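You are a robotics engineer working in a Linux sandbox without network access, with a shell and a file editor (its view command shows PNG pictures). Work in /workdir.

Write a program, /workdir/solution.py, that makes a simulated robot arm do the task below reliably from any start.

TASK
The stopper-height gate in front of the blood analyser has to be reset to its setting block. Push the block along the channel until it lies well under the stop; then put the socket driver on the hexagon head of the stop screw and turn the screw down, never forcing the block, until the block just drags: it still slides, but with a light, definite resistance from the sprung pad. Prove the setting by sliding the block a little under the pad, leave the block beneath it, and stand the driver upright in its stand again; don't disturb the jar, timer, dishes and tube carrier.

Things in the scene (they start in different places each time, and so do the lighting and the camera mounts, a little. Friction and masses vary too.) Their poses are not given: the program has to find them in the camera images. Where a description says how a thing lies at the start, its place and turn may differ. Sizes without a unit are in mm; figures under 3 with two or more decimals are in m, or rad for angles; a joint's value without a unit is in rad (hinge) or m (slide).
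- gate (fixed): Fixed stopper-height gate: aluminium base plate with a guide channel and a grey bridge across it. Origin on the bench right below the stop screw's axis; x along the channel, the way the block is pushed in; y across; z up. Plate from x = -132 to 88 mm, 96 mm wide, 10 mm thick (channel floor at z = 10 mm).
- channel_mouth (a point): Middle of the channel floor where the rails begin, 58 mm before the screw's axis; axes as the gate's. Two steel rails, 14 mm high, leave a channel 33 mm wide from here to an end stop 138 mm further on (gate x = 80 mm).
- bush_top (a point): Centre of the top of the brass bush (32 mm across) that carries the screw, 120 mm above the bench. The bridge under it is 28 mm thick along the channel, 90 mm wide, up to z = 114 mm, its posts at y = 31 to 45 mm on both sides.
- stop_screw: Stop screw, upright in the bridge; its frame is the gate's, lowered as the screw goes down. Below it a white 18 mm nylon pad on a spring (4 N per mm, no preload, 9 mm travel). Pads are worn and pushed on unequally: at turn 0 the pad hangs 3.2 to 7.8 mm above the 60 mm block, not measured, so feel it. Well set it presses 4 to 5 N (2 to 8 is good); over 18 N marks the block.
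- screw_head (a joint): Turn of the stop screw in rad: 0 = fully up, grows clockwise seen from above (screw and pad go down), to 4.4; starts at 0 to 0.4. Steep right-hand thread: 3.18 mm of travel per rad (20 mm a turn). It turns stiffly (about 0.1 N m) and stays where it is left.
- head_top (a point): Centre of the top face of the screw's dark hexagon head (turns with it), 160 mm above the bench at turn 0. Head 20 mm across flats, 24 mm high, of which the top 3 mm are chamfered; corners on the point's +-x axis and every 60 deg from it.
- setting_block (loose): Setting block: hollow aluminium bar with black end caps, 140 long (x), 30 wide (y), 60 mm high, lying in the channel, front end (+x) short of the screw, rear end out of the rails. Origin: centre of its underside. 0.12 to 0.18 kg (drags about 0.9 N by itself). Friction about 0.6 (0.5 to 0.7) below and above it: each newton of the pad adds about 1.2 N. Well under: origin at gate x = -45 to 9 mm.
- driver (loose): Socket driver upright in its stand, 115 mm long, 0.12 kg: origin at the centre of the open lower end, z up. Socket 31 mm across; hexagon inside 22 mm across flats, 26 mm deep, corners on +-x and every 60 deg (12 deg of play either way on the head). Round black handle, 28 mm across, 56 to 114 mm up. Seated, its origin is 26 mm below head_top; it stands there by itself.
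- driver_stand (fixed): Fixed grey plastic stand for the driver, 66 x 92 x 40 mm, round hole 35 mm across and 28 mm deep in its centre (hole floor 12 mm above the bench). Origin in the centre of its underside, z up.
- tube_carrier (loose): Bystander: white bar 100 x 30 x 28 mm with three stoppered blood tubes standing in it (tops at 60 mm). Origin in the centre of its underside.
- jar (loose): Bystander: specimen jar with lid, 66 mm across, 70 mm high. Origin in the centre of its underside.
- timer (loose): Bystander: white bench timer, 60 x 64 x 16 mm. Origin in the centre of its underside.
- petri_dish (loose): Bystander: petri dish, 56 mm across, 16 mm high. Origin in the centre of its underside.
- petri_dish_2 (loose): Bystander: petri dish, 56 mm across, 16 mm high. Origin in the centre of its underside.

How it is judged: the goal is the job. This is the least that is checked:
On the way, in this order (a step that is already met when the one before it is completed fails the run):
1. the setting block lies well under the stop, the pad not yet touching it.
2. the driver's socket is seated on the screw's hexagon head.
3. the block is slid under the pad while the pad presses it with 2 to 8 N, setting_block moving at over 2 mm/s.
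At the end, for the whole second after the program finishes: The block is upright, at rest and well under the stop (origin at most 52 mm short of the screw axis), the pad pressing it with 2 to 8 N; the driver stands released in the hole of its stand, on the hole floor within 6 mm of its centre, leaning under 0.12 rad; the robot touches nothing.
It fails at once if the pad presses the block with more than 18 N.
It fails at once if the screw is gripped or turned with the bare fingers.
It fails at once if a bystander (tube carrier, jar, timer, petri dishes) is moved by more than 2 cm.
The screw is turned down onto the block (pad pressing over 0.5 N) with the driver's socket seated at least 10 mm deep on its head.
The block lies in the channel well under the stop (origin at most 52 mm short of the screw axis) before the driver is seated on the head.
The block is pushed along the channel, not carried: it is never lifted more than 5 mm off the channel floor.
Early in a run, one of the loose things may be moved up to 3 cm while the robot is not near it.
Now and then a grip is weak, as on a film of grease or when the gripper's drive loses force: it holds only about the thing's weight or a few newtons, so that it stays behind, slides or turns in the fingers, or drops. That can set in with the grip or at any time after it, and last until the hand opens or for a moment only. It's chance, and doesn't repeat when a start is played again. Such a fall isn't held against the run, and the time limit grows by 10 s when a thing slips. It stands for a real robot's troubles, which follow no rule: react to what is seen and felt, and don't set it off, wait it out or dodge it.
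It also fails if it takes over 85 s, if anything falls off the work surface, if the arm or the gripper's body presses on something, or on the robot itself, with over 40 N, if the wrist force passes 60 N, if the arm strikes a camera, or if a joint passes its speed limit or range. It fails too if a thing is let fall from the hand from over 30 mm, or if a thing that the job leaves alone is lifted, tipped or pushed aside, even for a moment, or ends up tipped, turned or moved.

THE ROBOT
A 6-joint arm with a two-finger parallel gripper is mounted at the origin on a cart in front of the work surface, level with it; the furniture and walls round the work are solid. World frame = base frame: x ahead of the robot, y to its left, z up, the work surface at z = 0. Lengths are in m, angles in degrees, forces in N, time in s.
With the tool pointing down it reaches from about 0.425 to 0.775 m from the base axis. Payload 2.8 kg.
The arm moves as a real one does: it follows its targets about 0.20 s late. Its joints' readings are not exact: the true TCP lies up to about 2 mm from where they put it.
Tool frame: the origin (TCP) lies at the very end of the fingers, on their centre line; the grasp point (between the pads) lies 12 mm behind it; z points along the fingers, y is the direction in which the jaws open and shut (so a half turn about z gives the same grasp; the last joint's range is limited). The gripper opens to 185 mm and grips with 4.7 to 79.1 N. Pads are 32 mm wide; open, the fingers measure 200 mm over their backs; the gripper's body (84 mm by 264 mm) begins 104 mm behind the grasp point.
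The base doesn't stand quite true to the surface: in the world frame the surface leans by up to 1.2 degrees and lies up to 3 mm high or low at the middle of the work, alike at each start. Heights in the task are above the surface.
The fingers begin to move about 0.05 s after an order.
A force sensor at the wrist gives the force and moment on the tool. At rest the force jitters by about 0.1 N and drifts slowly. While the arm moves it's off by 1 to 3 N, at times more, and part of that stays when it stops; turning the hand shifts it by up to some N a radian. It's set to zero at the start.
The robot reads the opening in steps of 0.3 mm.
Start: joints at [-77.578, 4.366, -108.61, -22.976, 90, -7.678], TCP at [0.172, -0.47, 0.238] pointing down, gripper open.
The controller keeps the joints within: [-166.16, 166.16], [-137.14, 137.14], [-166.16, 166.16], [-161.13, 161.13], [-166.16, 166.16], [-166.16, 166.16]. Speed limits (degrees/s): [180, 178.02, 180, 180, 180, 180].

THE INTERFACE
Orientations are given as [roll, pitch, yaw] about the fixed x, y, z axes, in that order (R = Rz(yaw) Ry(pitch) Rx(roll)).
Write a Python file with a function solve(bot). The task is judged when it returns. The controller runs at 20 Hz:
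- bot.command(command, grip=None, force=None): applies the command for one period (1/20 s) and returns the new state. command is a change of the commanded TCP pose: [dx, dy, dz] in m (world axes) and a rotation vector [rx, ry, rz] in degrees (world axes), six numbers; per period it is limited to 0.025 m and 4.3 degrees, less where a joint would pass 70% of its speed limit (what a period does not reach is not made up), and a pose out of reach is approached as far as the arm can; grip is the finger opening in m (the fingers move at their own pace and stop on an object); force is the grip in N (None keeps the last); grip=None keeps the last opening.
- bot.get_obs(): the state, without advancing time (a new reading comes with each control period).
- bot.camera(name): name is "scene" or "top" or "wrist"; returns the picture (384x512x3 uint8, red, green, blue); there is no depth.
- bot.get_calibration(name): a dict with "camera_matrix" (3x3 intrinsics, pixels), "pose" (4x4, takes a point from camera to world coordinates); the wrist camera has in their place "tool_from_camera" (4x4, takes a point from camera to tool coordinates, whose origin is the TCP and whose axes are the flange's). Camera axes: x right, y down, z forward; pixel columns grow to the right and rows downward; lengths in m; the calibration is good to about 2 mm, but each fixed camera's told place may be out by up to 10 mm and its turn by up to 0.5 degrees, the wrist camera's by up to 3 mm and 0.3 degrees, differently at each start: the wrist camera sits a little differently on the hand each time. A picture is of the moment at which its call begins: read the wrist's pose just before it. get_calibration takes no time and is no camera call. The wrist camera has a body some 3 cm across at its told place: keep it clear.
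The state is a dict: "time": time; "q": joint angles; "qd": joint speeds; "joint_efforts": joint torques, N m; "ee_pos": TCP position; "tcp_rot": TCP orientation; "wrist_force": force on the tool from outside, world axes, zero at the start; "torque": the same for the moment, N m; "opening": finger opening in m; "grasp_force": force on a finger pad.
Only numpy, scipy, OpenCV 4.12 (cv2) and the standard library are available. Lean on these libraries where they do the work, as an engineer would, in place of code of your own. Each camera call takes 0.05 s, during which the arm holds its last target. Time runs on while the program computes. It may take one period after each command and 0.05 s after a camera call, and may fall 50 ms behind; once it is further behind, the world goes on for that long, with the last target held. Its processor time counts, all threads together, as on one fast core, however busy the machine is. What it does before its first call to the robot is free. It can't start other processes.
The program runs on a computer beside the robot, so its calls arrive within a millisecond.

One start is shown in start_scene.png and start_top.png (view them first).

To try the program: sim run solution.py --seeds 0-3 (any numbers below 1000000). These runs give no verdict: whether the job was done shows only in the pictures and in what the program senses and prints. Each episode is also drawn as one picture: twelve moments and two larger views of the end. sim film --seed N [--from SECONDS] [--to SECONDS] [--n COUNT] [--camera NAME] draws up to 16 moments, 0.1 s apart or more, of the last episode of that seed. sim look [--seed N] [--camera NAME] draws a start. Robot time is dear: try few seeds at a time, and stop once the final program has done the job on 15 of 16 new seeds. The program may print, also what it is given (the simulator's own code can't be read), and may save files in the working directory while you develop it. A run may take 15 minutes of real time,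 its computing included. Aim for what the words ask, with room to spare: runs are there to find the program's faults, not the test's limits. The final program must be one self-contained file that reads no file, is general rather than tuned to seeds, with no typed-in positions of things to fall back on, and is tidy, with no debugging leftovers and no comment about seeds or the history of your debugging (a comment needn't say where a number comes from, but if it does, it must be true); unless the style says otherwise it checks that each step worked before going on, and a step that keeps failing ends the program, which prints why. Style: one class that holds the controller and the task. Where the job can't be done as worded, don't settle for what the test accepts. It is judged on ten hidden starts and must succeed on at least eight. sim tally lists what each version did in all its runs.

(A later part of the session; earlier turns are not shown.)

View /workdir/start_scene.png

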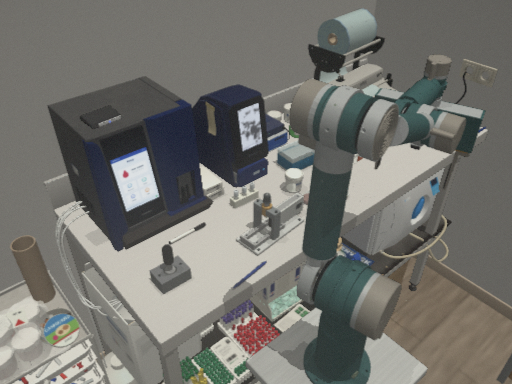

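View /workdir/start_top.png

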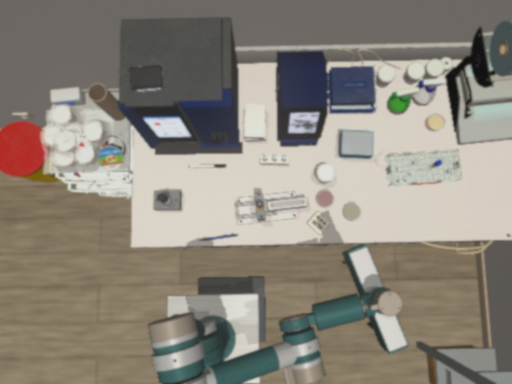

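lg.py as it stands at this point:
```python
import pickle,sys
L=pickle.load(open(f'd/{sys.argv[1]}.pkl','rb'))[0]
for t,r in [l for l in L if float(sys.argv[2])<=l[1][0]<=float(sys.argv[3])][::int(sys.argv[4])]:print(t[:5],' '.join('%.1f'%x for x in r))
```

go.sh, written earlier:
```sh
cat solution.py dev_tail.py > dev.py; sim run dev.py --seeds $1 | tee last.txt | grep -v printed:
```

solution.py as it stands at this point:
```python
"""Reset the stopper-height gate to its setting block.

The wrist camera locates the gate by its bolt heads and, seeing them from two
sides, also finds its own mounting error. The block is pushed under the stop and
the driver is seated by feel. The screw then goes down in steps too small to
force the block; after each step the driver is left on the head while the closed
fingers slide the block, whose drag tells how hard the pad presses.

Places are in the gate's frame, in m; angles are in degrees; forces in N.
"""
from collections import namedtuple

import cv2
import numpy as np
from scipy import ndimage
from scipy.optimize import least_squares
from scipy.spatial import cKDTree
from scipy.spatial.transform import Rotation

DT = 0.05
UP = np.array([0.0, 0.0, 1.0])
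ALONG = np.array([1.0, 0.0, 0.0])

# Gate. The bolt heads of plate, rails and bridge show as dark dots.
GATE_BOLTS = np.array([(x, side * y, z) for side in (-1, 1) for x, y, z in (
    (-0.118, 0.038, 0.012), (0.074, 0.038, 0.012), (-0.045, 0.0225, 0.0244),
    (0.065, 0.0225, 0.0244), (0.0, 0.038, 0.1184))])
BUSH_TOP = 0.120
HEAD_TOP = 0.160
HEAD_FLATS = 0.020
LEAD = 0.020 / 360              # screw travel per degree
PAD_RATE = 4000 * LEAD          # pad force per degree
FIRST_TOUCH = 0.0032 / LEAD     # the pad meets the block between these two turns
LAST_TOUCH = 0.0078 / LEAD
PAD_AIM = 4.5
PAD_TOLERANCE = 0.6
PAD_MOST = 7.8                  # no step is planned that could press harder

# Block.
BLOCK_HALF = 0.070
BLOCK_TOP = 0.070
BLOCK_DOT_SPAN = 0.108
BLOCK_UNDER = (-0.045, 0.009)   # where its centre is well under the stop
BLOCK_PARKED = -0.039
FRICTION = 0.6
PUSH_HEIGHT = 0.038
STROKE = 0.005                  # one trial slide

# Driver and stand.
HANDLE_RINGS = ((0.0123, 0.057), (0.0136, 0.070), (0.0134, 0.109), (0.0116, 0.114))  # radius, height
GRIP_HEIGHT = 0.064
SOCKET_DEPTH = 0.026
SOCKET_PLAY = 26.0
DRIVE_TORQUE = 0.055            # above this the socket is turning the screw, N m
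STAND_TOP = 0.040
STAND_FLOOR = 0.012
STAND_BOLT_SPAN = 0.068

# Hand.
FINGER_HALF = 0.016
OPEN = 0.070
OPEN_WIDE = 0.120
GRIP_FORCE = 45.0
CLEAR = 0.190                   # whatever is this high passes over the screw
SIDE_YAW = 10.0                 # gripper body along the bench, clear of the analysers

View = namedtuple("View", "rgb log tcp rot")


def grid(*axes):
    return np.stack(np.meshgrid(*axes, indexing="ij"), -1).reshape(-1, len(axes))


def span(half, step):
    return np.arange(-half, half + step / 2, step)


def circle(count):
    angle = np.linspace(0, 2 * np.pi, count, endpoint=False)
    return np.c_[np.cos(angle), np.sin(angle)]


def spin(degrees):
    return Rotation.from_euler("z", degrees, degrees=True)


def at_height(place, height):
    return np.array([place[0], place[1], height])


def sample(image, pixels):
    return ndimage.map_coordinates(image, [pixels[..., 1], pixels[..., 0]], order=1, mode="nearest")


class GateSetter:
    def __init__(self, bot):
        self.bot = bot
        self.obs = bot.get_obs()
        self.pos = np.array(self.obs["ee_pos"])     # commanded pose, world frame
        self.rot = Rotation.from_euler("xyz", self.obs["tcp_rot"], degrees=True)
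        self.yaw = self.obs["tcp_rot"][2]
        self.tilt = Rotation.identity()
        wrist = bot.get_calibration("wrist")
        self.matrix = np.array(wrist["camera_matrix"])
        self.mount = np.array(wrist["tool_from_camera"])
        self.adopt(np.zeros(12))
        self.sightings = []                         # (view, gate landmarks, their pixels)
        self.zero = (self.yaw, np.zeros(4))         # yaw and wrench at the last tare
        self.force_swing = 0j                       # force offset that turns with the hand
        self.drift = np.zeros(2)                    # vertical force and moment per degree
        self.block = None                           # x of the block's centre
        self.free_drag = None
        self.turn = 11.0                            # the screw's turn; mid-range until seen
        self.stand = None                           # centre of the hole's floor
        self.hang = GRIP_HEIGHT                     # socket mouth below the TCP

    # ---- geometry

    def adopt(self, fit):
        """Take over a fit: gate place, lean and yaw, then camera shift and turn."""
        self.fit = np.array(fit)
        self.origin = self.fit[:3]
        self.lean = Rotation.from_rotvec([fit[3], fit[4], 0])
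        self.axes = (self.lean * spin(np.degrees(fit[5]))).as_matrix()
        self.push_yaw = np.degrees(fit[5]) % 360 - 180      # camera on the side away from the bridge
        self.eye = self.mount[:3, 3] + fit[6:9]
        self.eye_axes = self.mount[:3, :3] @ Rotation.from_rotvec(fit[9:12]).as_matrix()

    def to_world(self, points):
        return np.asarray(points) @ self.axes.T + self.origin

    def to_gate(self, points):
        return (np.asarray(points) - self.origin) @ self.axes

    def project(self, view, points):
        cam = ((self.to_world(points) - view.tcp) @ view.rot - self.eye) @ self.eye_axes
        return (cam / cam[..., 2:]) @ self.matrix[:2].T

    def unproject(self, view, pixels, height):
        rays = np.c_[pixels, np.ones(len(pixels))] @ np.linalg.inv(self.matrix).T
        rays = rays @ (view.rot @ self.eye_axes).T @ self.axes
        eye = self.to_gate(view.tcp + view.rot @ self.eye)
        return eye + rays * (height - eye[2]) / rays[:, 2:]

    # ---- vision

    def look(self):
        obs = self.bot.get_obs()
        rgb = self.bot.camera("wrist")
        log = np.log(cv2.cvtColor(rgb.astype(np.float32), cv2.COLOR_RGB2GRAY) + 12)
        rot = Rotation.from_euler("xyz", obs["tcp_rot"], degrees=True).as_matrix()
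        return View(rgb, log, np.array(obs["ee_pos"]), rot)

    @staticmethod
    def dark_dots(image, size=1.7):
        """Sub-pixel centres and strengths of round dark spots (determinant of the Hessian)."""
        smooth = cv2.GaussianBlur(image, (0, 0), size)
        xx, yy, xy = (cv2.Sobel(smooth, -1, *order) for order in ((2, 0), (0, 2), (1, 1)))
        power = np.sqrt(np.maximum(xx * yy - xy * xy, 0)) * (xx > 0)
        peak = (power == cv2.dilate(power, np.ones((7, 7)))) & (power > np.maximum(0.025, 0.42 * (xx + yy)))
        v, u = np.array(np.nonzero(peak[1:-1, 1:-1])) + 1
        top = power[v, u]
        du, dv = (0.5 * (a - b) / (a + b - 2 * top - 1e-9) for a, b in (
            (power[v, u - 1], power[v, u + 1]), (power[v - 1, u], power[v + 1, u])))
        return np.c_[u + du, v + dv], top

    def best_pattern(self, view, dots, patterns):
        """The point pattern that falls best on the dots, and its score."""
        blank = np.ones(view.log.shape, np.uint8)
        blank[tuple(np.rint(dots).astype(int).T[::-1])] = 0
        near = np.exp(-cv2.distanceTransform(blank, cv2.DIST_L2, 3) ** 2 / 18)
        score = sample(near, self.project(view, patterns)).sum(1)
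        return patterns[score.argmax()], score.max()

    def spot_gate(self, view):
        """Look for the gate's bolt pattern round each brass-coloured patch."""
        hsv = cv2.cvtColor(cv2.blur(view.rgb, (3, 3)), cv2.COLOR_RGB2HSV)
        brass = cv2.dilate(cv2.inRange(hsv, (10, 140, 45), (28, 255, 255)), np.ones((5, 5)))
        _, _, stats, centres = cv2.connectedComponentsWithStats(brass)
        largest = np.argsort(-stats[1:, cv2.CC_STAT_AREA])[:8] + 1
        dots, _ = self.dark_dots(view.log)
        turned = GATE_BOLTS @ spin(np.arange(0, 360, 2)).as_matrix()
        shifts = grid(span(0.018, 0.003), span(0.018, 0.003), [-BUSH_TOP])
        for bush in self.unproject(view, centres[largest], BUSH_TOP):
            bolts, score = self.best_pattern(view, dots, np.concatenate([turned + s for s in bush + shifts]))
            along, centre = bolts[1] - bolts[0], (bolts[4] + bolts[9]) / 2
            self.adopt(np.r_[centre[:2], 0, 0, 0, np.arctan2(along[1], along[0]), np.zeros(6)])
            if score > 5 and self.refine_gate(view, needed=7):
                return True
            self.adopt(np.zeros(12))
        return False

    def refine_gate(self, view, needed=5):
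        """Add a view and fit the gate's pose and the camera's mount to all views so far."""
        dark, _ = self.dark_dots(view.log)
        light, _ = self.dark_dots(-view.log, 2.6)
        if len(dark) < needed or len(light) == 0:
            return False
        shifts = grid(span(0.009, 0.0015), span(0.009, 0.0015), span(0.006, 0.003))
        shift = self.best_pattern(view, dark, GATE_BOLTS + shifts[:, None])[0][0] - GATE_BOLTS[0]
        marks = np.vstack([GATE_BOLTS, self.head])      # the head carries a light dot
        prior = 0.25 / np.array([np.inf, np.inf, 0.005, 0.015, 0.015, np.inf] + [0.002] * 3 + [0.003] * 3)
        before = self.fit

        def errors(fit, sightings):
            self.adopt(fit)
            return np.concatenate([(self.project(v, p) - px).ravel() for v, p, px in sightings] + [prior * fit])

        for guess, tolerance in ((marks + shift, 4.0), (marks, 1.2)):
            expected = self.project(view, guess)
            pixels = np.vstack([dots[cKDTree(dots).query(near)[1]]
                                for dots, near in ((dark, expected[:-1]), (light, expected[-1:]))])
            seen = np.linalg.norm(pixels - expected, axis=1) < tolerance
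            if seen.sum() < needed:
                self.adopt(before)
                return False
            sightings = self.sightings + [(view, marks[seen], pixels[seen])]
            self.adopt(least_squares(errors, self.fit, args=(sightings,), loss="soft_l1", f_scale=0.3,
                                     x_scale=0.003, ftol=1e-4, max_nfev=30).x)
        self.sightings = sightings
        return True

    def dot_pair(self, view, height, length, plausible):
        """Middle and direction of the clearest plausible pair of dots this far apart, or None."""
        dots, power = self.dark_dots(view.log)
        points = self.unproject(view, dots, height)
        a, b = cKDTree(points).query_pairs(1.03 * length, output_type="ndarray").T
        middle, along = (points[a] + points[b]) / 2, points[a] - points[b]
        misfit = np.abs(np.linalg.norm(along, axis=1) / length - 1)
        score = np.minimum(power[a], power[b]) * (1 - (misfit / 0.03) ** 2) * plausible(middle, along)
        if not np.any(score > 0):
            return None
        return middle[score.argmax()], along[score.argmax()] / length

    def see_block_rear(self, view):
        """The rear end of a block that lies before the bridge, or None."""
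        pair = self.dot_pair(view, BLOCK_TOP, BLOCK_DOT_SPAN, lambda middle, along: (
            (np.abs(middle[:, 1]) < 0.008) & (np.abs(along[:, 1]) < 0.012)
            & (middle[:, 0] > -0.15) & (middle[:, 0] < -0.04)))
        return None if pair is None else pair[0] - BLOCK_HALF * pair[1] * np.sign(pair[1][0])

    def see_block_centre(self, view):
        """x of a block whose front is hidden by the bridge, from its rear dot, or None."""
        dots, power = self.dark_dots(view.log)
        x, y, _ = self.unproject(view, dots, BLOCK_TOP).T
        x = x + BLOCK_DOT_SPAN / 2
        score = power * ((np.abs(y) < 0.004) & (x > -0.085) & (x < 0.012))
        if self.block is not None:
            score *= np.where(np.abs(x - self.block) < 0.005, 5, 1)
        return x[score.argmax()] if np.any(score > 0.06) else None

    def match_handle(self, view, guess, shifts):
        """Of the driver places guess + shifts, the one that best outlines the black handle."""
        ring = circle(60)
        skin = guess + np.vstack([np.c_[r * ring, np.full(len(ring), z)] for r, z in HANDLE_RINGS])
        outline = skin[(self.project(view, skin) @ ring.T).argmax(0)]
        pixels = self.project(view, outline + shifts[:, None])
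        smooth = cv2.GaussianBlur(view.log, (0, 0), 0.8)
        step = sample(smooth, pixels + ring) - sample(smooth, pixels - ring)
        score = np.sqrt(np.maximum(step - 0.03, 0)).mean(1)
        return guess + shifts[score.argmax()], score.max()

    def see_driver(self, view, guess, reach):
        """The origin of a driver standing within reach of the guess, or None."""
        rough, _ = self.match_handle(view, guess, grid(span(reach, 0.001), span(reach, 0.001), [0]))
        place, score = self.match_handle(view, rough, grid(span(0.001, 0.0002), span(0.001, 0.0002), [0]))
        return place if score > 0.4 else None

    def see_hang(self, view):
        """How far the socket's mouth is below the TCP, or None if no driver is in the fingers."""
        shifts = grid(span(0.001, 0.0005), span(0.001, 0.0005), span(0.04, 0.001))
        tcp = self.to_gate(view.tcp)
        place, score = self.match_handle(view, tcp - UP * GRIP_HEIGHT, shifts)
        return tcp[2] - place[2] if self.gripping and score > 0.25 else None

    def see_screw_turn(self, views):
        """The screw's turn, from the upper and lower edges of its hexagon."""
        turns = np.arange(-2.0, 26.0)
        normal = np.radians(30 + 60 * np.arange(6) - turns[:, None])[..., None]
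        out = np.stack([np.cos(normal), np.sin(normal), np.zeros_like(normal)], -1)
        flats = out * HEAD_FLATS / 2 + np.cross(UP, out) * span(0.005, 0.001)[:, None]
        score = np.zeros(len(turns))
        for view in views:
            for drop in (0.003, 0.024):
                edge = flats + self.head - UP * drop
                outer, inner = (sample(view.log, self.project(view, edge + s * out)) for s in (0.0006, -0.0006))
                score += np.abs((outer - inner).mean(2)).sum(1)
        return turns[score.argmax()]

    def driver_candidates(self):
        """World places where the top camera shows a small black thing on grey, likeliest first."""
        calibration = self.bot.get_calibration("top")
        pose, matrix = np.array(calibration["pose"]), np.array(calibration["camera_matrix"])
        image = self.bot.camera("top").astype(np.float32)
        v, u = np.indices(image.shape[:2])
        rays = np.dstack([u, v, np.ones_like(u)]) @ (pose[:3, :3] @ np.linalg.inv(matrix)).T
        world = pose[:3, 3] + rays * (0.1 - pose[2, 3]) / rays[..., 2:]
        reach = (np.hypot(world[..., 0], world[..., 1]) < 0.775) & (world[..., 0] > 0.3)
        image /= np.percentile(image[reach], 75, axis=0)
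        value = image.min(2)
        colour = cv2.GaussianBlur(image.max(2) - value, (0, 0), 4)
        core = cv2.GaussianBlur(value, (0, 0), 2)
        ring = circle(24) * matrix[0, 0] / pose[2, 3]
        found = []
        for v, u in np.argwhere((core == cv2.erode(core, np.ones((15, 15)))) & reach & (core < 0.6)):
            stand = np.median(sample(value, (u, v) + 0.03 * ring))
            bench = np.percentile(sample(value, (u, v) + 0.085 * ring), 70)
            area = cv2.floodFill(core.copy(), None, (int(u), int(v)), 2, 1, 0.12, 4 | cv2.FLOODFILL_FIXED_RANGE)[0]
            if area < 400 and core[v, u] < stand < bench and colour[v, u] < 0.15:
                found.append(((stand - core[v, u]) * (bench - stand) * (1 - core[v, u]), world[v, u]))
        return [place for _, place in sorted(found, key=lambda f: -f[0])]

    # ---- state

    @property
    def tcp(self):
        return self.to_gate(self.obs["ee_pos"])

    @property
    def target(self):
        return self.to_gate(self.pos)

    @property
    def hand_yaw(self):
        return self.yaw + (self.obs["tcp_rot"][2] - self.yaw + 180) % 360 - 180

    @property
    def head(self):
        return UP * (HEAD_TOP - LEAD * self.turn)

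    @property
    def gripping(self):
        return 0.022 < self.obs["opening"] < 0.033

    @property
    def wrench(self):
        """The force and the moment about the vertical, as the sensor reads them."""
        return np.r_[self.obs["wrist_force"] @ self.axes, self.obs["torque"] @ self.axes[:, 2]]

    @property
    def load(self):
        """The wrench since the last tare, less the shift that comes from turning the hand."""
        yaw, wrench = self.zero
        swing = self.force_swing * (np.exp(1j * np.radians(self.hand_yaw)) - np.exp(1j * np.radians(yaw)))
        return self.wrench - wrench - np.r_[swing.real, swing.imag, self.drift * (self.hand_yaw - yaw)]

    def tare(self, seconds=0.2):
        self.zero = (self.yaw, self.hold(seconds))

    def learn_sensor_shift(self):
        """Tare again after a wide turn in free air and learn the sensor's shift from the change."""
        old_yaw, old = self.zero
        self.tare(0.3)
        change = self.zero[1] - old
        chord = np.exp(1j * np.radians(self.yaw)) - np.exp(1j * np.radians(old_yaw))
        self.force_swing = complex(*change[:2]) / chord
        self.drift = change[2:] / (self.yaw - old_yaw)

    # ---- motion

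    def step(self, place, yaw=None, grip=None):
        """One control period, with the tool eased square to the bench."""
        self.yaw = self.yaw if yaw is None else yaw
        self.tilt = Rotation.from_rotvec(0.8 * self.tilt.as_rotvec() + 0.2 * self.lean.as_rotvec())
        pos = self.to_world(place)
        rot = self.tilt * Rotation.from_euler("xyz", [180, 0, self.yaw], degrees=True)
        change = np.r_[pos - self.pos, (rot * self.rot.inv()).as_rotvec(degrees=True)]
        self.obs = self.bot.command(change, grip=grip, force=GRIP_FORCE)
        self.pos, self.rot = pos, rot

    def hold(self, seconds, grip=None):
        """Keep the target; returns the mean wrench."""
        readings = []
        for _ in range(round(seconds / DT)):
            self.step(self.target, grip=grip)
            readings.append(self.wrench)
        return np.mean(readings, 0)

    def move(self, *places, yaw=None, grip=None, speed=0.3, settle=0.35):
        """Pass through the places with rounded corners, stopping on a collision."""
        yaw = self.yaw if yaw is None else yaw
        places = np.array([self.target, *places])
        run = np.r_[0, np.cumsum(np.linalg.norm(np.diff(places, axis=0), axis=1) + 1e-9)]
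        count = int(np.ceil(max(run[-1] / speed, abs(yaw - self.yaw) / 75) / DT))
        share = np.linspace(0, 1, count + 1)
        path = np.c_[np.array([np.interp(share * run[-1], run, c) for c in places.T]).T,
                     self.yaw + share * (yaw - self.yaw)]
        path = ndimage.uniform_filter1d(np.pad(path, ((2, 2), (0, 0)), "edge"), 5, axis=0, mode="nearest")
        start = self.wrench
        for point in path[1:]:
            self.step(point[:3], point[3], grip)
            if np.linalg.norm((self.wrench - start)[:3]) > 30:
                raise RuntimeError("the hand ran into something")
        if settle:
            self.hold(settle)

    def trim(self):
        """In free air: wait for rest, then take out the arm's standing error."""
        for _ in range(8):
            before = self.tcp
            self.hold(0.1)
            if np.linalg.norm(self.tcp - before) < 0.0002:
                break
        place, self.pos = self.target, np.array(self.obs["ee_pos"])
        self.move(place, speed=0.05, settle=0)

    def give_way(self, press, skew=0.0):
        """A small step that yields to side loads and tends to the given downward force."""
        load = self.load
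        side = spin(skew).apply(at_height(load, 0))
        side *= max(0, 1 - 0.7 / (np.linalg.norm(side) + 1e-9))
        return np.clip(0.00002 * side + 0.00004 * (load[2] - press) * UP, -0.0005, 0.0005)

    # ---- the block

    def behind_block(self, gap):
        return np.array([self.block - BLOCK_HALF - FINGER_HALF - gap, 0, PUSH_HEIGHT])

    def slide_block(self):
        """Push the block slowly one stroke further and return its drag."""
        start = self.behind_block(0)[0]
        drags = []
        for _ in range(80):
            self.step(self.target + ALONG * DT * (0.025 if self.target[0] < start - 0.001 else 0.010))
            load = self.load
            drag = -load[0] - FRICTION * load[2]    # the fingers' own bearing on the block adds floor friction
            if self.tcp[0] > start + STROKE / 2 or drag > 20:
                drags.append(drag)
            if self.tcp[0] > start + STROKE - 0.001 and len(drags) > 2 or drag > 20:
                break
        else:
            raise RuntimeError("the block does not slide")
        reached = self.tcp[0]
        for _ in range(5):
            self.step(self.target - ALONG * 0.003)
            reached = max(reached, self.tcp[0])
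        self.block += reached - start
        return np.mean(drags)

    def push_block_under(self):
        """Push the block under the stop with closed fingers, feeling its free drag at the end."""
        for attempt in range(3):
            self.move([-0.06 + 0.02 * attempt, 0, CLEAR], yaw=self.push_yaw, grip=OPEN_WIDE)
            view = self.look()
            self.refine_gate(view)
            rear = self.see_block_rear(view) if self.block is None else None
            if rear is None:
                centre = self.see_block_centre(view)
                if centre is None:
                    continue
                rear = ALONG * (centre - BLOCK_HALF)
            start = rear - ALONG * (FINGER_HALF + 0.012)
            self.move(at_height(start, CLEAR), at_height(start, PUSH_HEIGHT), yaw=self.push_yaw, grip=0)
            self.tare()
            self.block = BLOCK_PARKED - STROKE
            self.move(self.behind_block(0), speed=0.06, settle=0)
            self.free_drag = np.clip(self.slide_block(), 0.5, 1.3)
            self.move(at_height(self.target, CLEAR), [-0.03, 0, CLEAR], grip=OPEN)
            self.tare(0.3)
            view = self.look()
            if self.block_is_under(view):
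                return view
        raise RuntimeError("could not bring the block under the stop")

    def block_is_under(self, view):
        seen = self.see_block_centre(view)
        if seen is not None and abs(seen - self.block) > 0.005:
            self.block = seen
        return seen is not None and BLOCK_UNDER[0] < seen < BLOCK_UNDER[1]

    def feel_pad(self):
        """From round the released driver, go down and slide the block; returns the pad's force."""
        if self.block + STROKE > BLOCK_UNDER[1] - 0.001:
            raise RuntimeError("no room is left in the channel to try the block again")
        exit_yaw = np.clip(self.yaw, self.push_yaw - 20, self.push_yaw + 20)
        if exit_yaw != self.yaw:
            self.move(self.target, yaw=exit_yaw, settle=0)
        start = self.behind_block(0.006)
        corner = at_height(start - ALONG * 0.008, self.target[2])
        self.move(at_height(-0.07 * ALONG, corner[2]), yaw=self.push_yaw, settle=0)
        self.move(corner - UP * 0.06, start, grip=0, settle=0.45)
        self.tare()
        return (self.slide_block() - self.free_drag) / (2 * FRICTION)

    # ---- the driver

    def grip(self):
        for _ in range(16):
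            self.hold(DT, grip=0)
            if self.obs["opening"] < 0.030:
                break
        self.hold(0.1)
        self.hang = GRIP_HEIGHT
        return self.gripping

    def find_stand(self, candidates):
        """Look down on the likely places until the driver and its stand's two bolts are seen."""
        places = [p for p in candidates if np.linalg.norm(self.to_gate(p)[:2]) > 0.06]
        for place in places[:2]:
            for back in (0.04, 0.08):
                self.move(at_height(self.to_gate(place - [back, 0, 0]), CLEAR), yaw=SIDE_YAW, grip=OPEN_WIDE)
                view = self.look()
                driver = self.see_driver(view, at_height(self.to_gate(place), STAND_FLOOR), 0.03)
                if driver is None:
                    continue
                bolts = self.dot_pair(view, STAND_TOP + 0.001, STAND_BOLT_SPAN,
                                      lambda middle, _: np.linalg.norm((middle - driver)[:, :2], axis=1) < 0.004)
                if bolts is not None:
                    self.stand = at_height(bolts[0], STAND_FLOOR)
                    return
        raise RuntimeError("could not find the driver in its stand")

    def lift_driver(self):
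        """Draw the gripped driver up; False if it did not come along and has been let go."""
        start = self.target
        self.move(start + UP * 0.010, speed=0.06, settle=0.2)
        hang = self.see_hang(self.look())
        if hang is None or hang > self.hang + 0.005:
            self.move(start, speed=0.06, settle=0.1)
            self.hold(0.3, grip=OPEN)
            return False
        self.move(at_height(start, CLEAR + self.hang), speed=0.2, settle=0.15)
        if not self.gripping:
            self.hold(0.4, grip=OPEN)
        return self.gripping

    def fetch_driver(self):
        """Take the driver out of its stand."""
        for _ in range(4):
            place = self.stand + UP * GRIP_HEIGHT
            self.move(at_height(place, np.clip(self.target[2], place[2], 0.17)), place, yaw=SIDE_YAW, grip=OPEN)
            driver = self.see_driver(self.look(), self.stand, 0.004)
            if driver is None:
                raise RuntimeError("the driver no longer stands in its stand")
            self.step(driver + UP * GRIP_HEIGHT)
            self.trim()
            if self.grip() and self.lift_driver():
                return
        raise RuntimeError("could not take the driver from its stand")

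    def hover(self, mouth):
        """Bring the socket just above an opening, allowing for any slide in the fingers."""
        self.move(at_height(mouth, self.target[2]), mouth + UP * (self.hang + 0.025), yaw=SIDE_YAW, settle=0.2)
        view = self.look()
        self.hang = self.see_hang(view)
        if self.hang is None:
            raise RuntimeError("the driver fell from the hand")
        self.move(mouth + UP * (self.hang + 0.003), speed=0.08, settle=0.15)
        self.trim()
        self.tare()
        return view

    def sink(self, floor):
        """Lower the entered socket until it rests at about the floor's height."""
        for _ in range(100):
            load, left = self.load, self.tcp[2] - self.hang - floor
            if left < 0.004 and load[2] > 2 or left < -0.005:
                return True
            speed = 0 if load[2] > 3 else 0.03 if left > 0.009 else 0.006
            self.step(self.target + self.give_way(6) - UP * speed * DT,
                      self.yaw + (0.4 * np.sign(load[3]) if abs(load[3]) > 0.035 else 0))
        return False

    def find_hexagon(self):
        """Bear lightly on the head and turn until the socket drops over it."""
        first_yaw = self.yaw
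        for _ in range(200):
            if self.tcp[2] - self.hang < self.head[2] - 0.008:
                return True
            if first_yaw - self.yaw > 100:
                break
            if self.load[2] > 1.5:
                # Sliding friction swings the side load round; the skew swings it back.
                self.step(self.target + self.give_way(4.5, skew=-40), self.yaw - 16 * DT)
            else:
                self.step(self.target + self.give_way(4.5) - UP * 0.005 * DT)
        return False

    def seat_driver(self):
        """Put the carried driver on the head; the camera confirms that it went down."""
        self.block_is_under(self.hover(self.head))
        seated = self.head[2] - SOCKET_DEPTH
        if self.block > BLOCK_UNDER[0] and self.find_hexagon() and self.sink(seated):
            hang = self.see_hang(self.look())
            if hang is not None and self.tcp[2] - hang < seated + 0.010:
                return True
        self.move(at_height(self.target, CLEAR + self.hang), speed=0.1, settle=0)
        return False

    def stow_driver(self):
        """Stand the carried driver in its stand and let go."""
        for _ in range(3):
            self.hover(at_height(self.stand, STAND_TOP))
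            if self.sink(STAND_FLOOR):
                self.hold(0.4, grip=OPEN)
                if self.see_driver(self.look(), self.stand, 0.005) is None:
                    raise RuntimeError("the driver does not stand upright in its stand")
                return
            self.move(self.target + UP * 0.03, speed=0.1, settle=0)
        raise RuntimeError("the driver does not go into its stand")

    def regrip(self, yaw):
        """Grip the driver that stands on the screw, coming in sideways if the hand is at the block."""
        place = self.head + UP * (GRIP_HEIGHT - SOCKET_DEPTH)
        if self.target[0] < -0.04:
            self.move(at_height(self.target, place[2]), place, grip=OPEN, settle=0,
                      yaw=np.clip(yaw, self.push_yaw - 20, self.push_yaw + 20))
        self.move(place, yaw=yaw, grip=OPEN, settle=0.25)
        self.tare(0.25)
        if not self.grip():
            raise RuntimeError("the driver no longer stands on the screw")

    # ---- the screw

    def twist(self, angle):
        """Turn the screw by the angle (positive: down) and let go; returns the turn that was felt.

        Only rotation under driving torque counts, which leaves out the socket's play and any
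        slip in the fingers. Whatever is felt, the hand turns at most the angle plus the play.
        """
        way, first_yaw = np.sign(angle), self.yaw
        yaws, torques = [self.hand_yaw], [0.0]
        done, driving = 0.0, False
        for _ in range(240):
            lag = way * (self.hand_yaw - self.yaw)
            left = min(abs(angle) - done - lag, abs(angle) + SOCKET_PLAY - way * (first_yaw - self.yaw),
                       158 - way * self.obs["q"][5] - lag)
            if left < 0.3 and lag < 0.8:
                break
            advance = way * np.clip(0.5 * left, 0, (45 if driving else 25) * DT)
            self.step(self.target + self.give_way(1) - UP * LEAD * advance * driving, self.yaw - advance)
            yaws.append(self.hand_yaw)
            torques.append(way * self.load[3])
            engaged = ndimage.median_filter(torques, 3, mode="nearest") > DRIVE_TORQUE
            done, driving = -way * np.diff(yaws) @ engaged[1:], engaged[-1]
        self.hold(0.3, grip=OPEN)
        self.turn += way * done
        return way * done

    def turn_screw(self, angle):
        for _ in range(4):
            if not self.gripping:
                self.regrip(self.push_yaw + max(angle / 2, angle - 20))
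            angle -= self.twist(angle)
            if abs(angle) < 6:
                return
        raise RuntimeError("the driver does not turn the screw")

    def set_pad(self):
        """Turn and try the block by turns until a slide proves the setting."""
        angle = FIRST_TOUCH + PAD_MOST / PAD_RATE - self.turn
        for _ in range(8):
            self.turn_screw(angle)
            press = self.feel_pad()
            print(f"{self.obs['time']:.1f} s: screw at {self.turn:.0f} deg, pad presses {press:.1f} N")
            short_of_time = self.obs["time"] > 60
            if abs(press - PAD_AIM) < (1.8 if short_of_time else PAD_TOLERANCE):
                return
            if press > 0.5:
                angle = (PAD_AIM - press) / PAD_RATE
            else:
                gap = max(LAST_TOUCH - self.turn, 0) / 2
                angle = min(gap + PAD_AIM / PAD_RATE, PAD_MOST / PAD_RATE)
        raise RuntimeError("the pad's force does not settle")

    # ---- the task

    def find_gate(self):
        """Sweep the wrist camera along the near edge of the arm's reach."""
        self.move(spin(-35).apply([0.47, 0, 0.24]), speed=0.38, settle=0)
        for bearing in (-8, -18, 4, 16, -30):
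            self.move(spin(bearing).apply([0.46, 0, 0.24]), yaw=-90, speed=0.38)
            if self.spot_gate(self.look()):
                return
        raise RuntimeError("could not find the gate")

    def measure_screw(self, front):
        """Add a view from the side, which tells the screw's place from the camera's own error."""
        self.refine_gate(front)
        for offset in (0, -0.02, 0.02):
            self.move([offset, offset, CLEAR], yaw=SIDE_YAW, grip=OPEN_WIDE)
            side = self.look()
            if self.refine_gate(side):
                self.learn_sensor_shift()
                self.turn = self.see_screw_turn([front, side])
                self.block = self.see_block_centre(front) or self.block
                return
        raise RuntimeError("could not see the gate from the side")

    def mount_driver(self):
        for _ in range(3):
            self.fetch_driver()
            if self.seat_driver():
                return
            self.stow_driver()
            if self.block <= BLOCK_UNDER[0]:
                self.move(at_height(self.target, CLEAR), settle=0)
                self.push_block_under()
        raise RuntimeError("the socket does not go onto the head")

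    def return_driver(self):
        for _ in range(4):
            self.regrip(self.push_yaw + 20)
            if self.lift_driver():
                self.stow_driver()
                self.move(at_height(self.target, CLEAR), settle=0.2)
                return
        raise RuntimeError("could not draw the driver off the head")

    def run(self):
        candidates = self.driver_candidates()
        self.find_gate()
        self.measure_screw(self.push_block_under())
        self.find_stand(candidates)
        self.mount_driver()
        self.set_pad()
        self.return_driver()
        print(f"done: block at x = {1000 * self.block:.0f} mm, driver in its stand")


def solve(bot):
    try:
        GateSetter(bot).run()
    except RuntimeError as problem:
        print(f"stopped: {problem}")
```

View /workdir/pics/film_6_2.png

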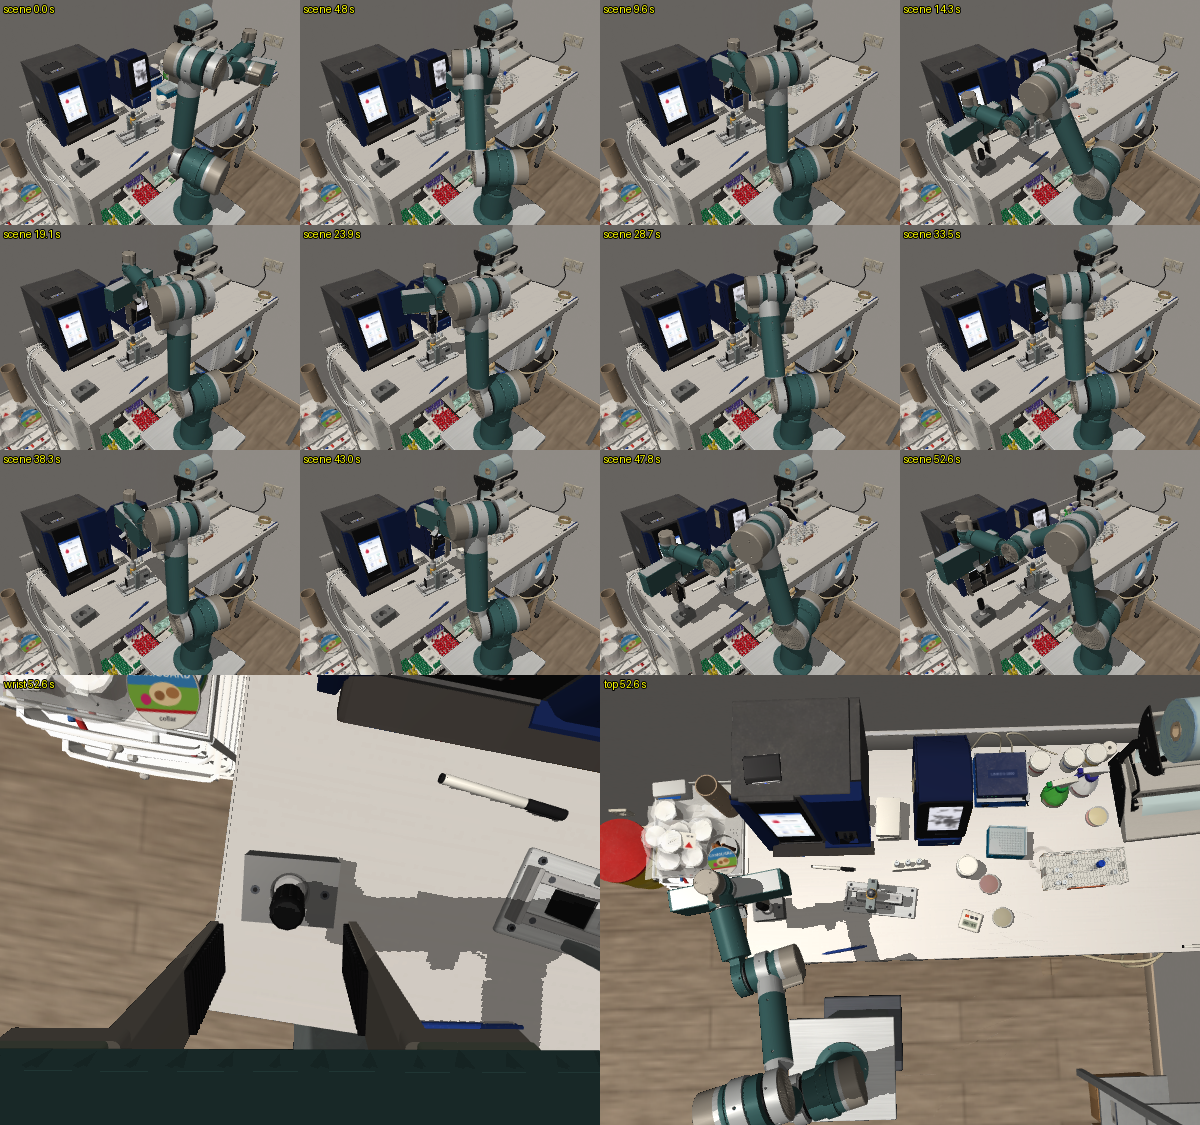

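```bash
cd /workdir; python3 lg.py 1010 15.3 16.6 2; python3 - <<'E'
s=open('solution.py').read()
def R(a,b):
    global s
    assert s.count(a)==1,a
    s=s.replace(a,b)
R("STROKE = 0.005 ","STROKE = 0.007 ")
R("BLOCK_PARKED = -0.039","BLOCK_PARKED = -0.040")
R('''    def give_way(self, press, skew=0.0):
        """A small step that yields to side loads and tends to the given downward force."""''','''    def give_way(self, least, most, skew=0.0):
        """A small step that yields to side loads and brings the downward force between the bounds."""''')
R("        return np.clip(0.00002 * side + 0.00004 * (load[2] - press) * UP, -0.0005, 0.0005)","""        excess = load[2] - np.clip(load[2], least, most)
        return np.clip(0.00002 * side + 0.00004 * excess * UP, -0.0005, 0.0005)""")
R("give_way(6)","give_way(6, 6)");R("give_way(4.5, skew","give_way(4.5, 4.5, skew");R("give_way(4.5) ","give_way(4.5, 4.5) ");R("give_way(1)","give_way(-3, 4)")
R('''        self.move(start + UP * 0.010, speed=0.06, settle=0.2)
        hang''','''        for _ in range(50):
            rise = 0.03 if self.load[2] > -8 else 0.005
            self.step(self.target + self.give_way(-20, 20) + UP * rise * DT)
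            if self.tcp[2] > start[2] + 0.008:
                break
        hang''')
R('''    def sink(self, floor):
        """Lower the entered socket until it rests at about the floor's height."""''','''    def sink(self, floor, spare):
        """Lower the entered socket until it meets the floor or is only the spare height above it."""''')
R("or left < -0.005:","or left < spare:")
R("self.sink(seated)","self.sink(seated, 0.002)");R("self.sink(STAND_FLOOR)","self.sink(STAND_FLOOR, -0.005)")
R('''            place = self.stand + UP * GRIP_HEIGHT
''','''            place = self.stand + UP * (GRIP_HEIGHT - TAKE_UP)
''')
R("            self.step(driver + UP * GRIP_HEIGHT)\n","            self.move(driver + UP * GRIP_HEIGHT, settle=0.25)\n")
R("CLEAR = 0.190 ","TAKE_UP = 0.007                 # a run-up this long takes up the joints' friction\nCLEAR = 0.190 ")
R('''    def regrip(self, yaw):
        """Grip the driver that stands on the screw, coming in sideways if the hand is at the block."""
        place = self.head + UP * (GRIP_HEIGHT - SOCKET_DEPTH)
        if self.target[0] < -0.04:
            self.move(at_height(self.target, place[2]), place, grip=OPEN, settle=0,
                      yaw=np.clip(yaw, self.push_yaw - 20, self.push_yaw + 20))
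        self.move(place, yaw=yaw, grip=OPEN, settle=0.25)
''','''    def regrip(self, yaw, rising):
        """Grip the driver that stands on the screw, arriving in the direction the hand will go on in."""
        place = self.head + UP * (GRIP_HEIGHT - SOCKET_DEPTH)
        before = place + UP * (-TAKE_UP if rising else TAKE_UP)
        if self.target[0] < -0.04:
            self.move(at_height(self.target, before[2]), before, grip=OPEN, settle=0,
                      yaw=np.clip(yaw, self.push_yaw - 20, self.push_yaw + 20))
        self.move(before, yaw=yaw, grip=OPEN, settle=0)
        self.move(place, settle=0.25)
''')
R("max(angle / 2, angle - 20))","max(angle / 2, angle - 20), rising=angle < 0)")
R('''            self.regrip(self.push_yaw + 20)
''','''            self.regrip(self.push_yaw + 20, rising=True)
            # Mid-way in its play the socket comes off without turning the screw.
            self.move(self.target, yaw=self.yaw + 10 * self.flank, settle=0.2)
            self.flank = 0
''')
R("        self.turn += way * done\n","        self.turn += way * done\n        self.flank = way\n")
R("        self.stand = None  ","        self.flank = 0                              # the way in which the socket bears on the head\n        self.stand = None  ")
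open('solution.py','w').write(s)
E
cat >> go.sh <<'E'
for n in $(grep ' log ' last.txt | awk '{print $2}'); do echo "== $n"; grep -E "${2:-twist|hexagon|lift|None|refine_gate 0|turn}" d/$n.txt; python3 - <<F
import pickle,numpy as np,itertools
L=pickle.load(open('d/$n.pkl','rb'))[0]
print(' '.join('%s:%.0f'%(t[:4],max(np.linalg.norm(r[9:12]) for _,r in g)) for t,g in itertools.groupby(L,lambda l:l[0])))
F
done
E
sh go.sh 0-1; sh go.sh 7,20
```

```text
 15.3 314.5 66.8 76.0 313.9 66.7 75.7 10.0 10.0 0.0 -0.0 -0.7 0.1 27.1 45.0
 15.4 314.5 66.8 76.0 313.9 66.7 75.7 10.0 10.0 0.5 0.1 -0.0 0.6 27.1 44.9
lift_ 15.5 314.5 66.8 77.5 313.9 66.7 75.7 10.0 10.0 0.6 0.1 -0.0 0.3 27.1 44.9
lift_ 15.6 314.5 66.8 81.0 313.9 66.7 75.7 10.0 10.0 0.5 0.2 -0.2 -0.4 27.1 44.9
lift_ 15.7 314.5 66.8 84.5 313.5 67.8 75.8 10.0 10.0 0.3 -0.3 -1.2 -0.9 27.1 44.9
lift_ 15.8 314.5 66.8 86.0 312.8 69.1 77.9 10.0 10.0 1.1 -3.1 -3.3 1.0 27.1 44.9
lift_ 15.9 314.5 66.8 86.0 313.2 68.5 81.7 10.0 10.0 0.5 -0.3 -1.0 0.4 27.1 44.9
lift_ 16.0 314.5 66.8 86.0 313.6 67.6 84.2 10.0 10.0 -0.1 -0.0 -1.0 -0.9 27.1 44.9
lift_ 16.1 314.5 66.8 91.9 313.7 67.3 85.1 10.0 10.0 0.1 -0.1 -1.5 -0.4 27.1 44.9
lift_ 16.2 314.5 66.8 105.8 313.5 67.9 87.0 10.0 10.0 0.0 -0.1 -2.2 0.2 27.1 44.9
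lift_ 16.4 314.5 66.8 125.5 313.5 68.1 94.7 10.0 10.0 0.1 -0.7 -1.9 -1.5 27.1 44.9
lift_ 16.4 314.5 66.8 145.3 313.8 67.7 109.0 10.0 10.0 -0.1 0.0 -2.4 -0.0 27.1 44.9
lift_ 16.6 314.5 66.8 165.1 314.2 67.1 127.2 10.0 10.0 -0.5 -0.3 -1.8 -0.5 27.1 44.9
seed 0: ran (79.0 s)
  peaks (forces smoothed over 0.04 s; joint_speed as a share of its limit): {'wrist_N': 26.08, 'joint_speed': 0.43}
    log 9897
    53.0 s: screw at 92 deg, pad presses 0.3 N
    60.2 s: screw at 126 deg, pad presses 0.4 N
    67.7 s: screw at 153 deg, pad presses 4.8 N
    done: block at x = -15 mm, driver in its stand
seed 1: ran (72.95 s)
  peaks (forces smoothed over 0.04 s; joint_speed as a share of its limit): {'wrist_N': 18.17, 'joint_speed': 0.43}
    log 7871
    30.6 s: screw at 92 deg, pad presses 6.0 N
    39.1 s: screw at 88 deg, pad presses 5.7 N
    48.0 s: screw at 88 deg, pad presses 5.5 N
    54.9 s: screw at 84 deg, pad presses 6.7 N
    62.0 s: screw at 75 deg, pad presses 4.7 N
    done: block at x = -7 mm, driver in its stand
seed 0 drawn, picture: /workdir/pics/film_8_0.png
seed 1 drawn, picture: /workdir/pics/film_8_1.png
2 run
== 9897
11.5-11.5 see_screw_turn 13.0 [552.2, -80.9, 0.3, 10.6, -1.5, 1414.0, 2.0, -0.7, -0.1, 0.7, 5.4, 6.3]
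15.8-17.6 lift_driver 1 
20.4-22.3 find_hexagon 1 yaw -2
35.2-36.6 lift_driver 0 
38.9-40.5 lift_driver 1 
43.2-45.4 find_hexagon 1 yaw -6
46.1-49.8 twist 79.0991 of 79.7
55.6-57.0 twist 34.3165 of 35.1
62.8-64.1 twist 26.4576 of 27.2
70.8-71.9 lift_driver 1 
:5 slid:1 :9 lift:2 :3 find:5 sink:6 :12 sink:5 :9 lift:31 :2 lift:2 :2 find:6 sink:3 twis:17 :3 slid:4 :2 twis:2 :3 slid:4 :3 twis:3 :3 slid:13 :2 lift:3 :3 sink:4 :10
== 7871
2.2-2.2 refine_gate 0 
13.2-13.2 see_screw_turn 13.0 [475.7, 67.5, 0.9, 11.3, -3.0, 1713.9, 1.3, 2.8, 0.5, 1.5, 2.0, 3.7]
17.2-18.9 lift_driver 1 
21.4-22.9 find_hexagon 1 yaw 10
23.6-26.9 twist 79.0782 of 79.7
33.1-35.1 twist -4.1154 of -6.7
41.8-44.0 twist -0.0 of -5.2
50.5-51.3 twist -3.7242 of -4.3
57.5-58.4 twist -9.2092 of -9.7
65.0-66.2 lift_driver 1 
:4 slid:1 :5 lift:3 :3 find:2 sink:2 twis:4 :3 slid:12 :3 twis:2 :2 slid:13 :3 twis:1 :2 slid:13 :3 twis:2 :2 slid:19 :3 twis:2 :2 slid:15 :2 lift:4 :3 sink:6 :10
seed 7: ran (62.45 s)
  peaks (forces smoothed over 0.04 s; joint_speed as a share of its limit): {'wrist_N': 14.87, 'joint_speed': 0.43}
    log 2862
    29.6 s: screw at 92 deg, pad presses 0.4 N
    42.6 s: screw at 126 deg, pad presses 7.9 N
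    51.2 s: screw at 113 deg, pad presses 4.9 N
    done: block at x = -18 mm, driver in its stand
seed 20: ran (72.3 s)
  peaks (forces smoothed over 0.04 s; joint_speed as a share of its limit): {'wrist_N': 13.74, 'joint_speed': 0.43}
    log 8457
    27.8 s: screw at 92 deg, pad presses -0.1 N
    46.0 s: screw at 126 deg, pad presses 6.4 N
    54.4 s: screw at 121 deg, pad presses 5.5 N
    61.1 s: screw at 118 deg, pad presses 5.3 N
    done: block at x = -13 mm, driver in its stand
seed 7 drawn, picture: /workdir/pics/film_10_7.png
seed 20 drawn, picture: /workdir/pics/film_10_20.png
2 run
== 2862
2.2-2.2 refine_gate 0 
13.4-13.4 see_screw_turn 17.0 [521.0, 86.3, 1.5, 13.0, -2.9, 1486.3, 0.4, 1.9, 0.5, 1.6, -1.2, 1.8]
17.2-19.0 lift_driver 1 
21.1-22.6 find_hexagon 1 yaw 10
23.2-26.4 twist 74.9694 of 75.7
32.3-35.3 twist 0.0 of 35.1
37.5-39.0 twist 34.4182 of 35.1
45.2-47.4 twist -13.086 of -15.5
54.3-55.5 lift_driver 1 
:4 slid:1 :3 lift:3 :3 find:0 sink:1 twis:4 :3 slid:3 :3 twis:1 :1 twis:2 :2 slid:15 :3 twis:2 :2 slid:12 :4 lift:4 :3 sink:6 :13
== 8457
11.2-11.2 see_screw_turn 15.0 [446.6, 26.9, 1.1, 12.6, -4.4, 1578.8, 0.2, 0.7, 0.2, 1.9, 2.1, 0.4]
15.3-17.1 lift_driver 1 
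19.6-21.3 find_hexagon 1 yaw 4
21.9-24.4 twist 76.9881 of 77.7
30.4-33.4 twist 0.0 of 35.1
35.6-38.7 twist 0.0 of 35.1
41.0-42.5 twist 34.4544 of 35.1
48.5-50.5 twist -5.0173 of -8.7
56.9-57.6 twist -3.9032 of -4.6
64.2-65.4 lift_driver 1 
:4 slid:1 :7 lift:3 :3 find:4 sink:4 twis:6 :3 slid:2 :3 twis:1 :1 twis:2 :1 twis:4 :2 slid:12 :3 twis:4 :3 slid:11 :3 twis:3 :3 slid:14 :3 lift:4 :3 sink:6 :10
```

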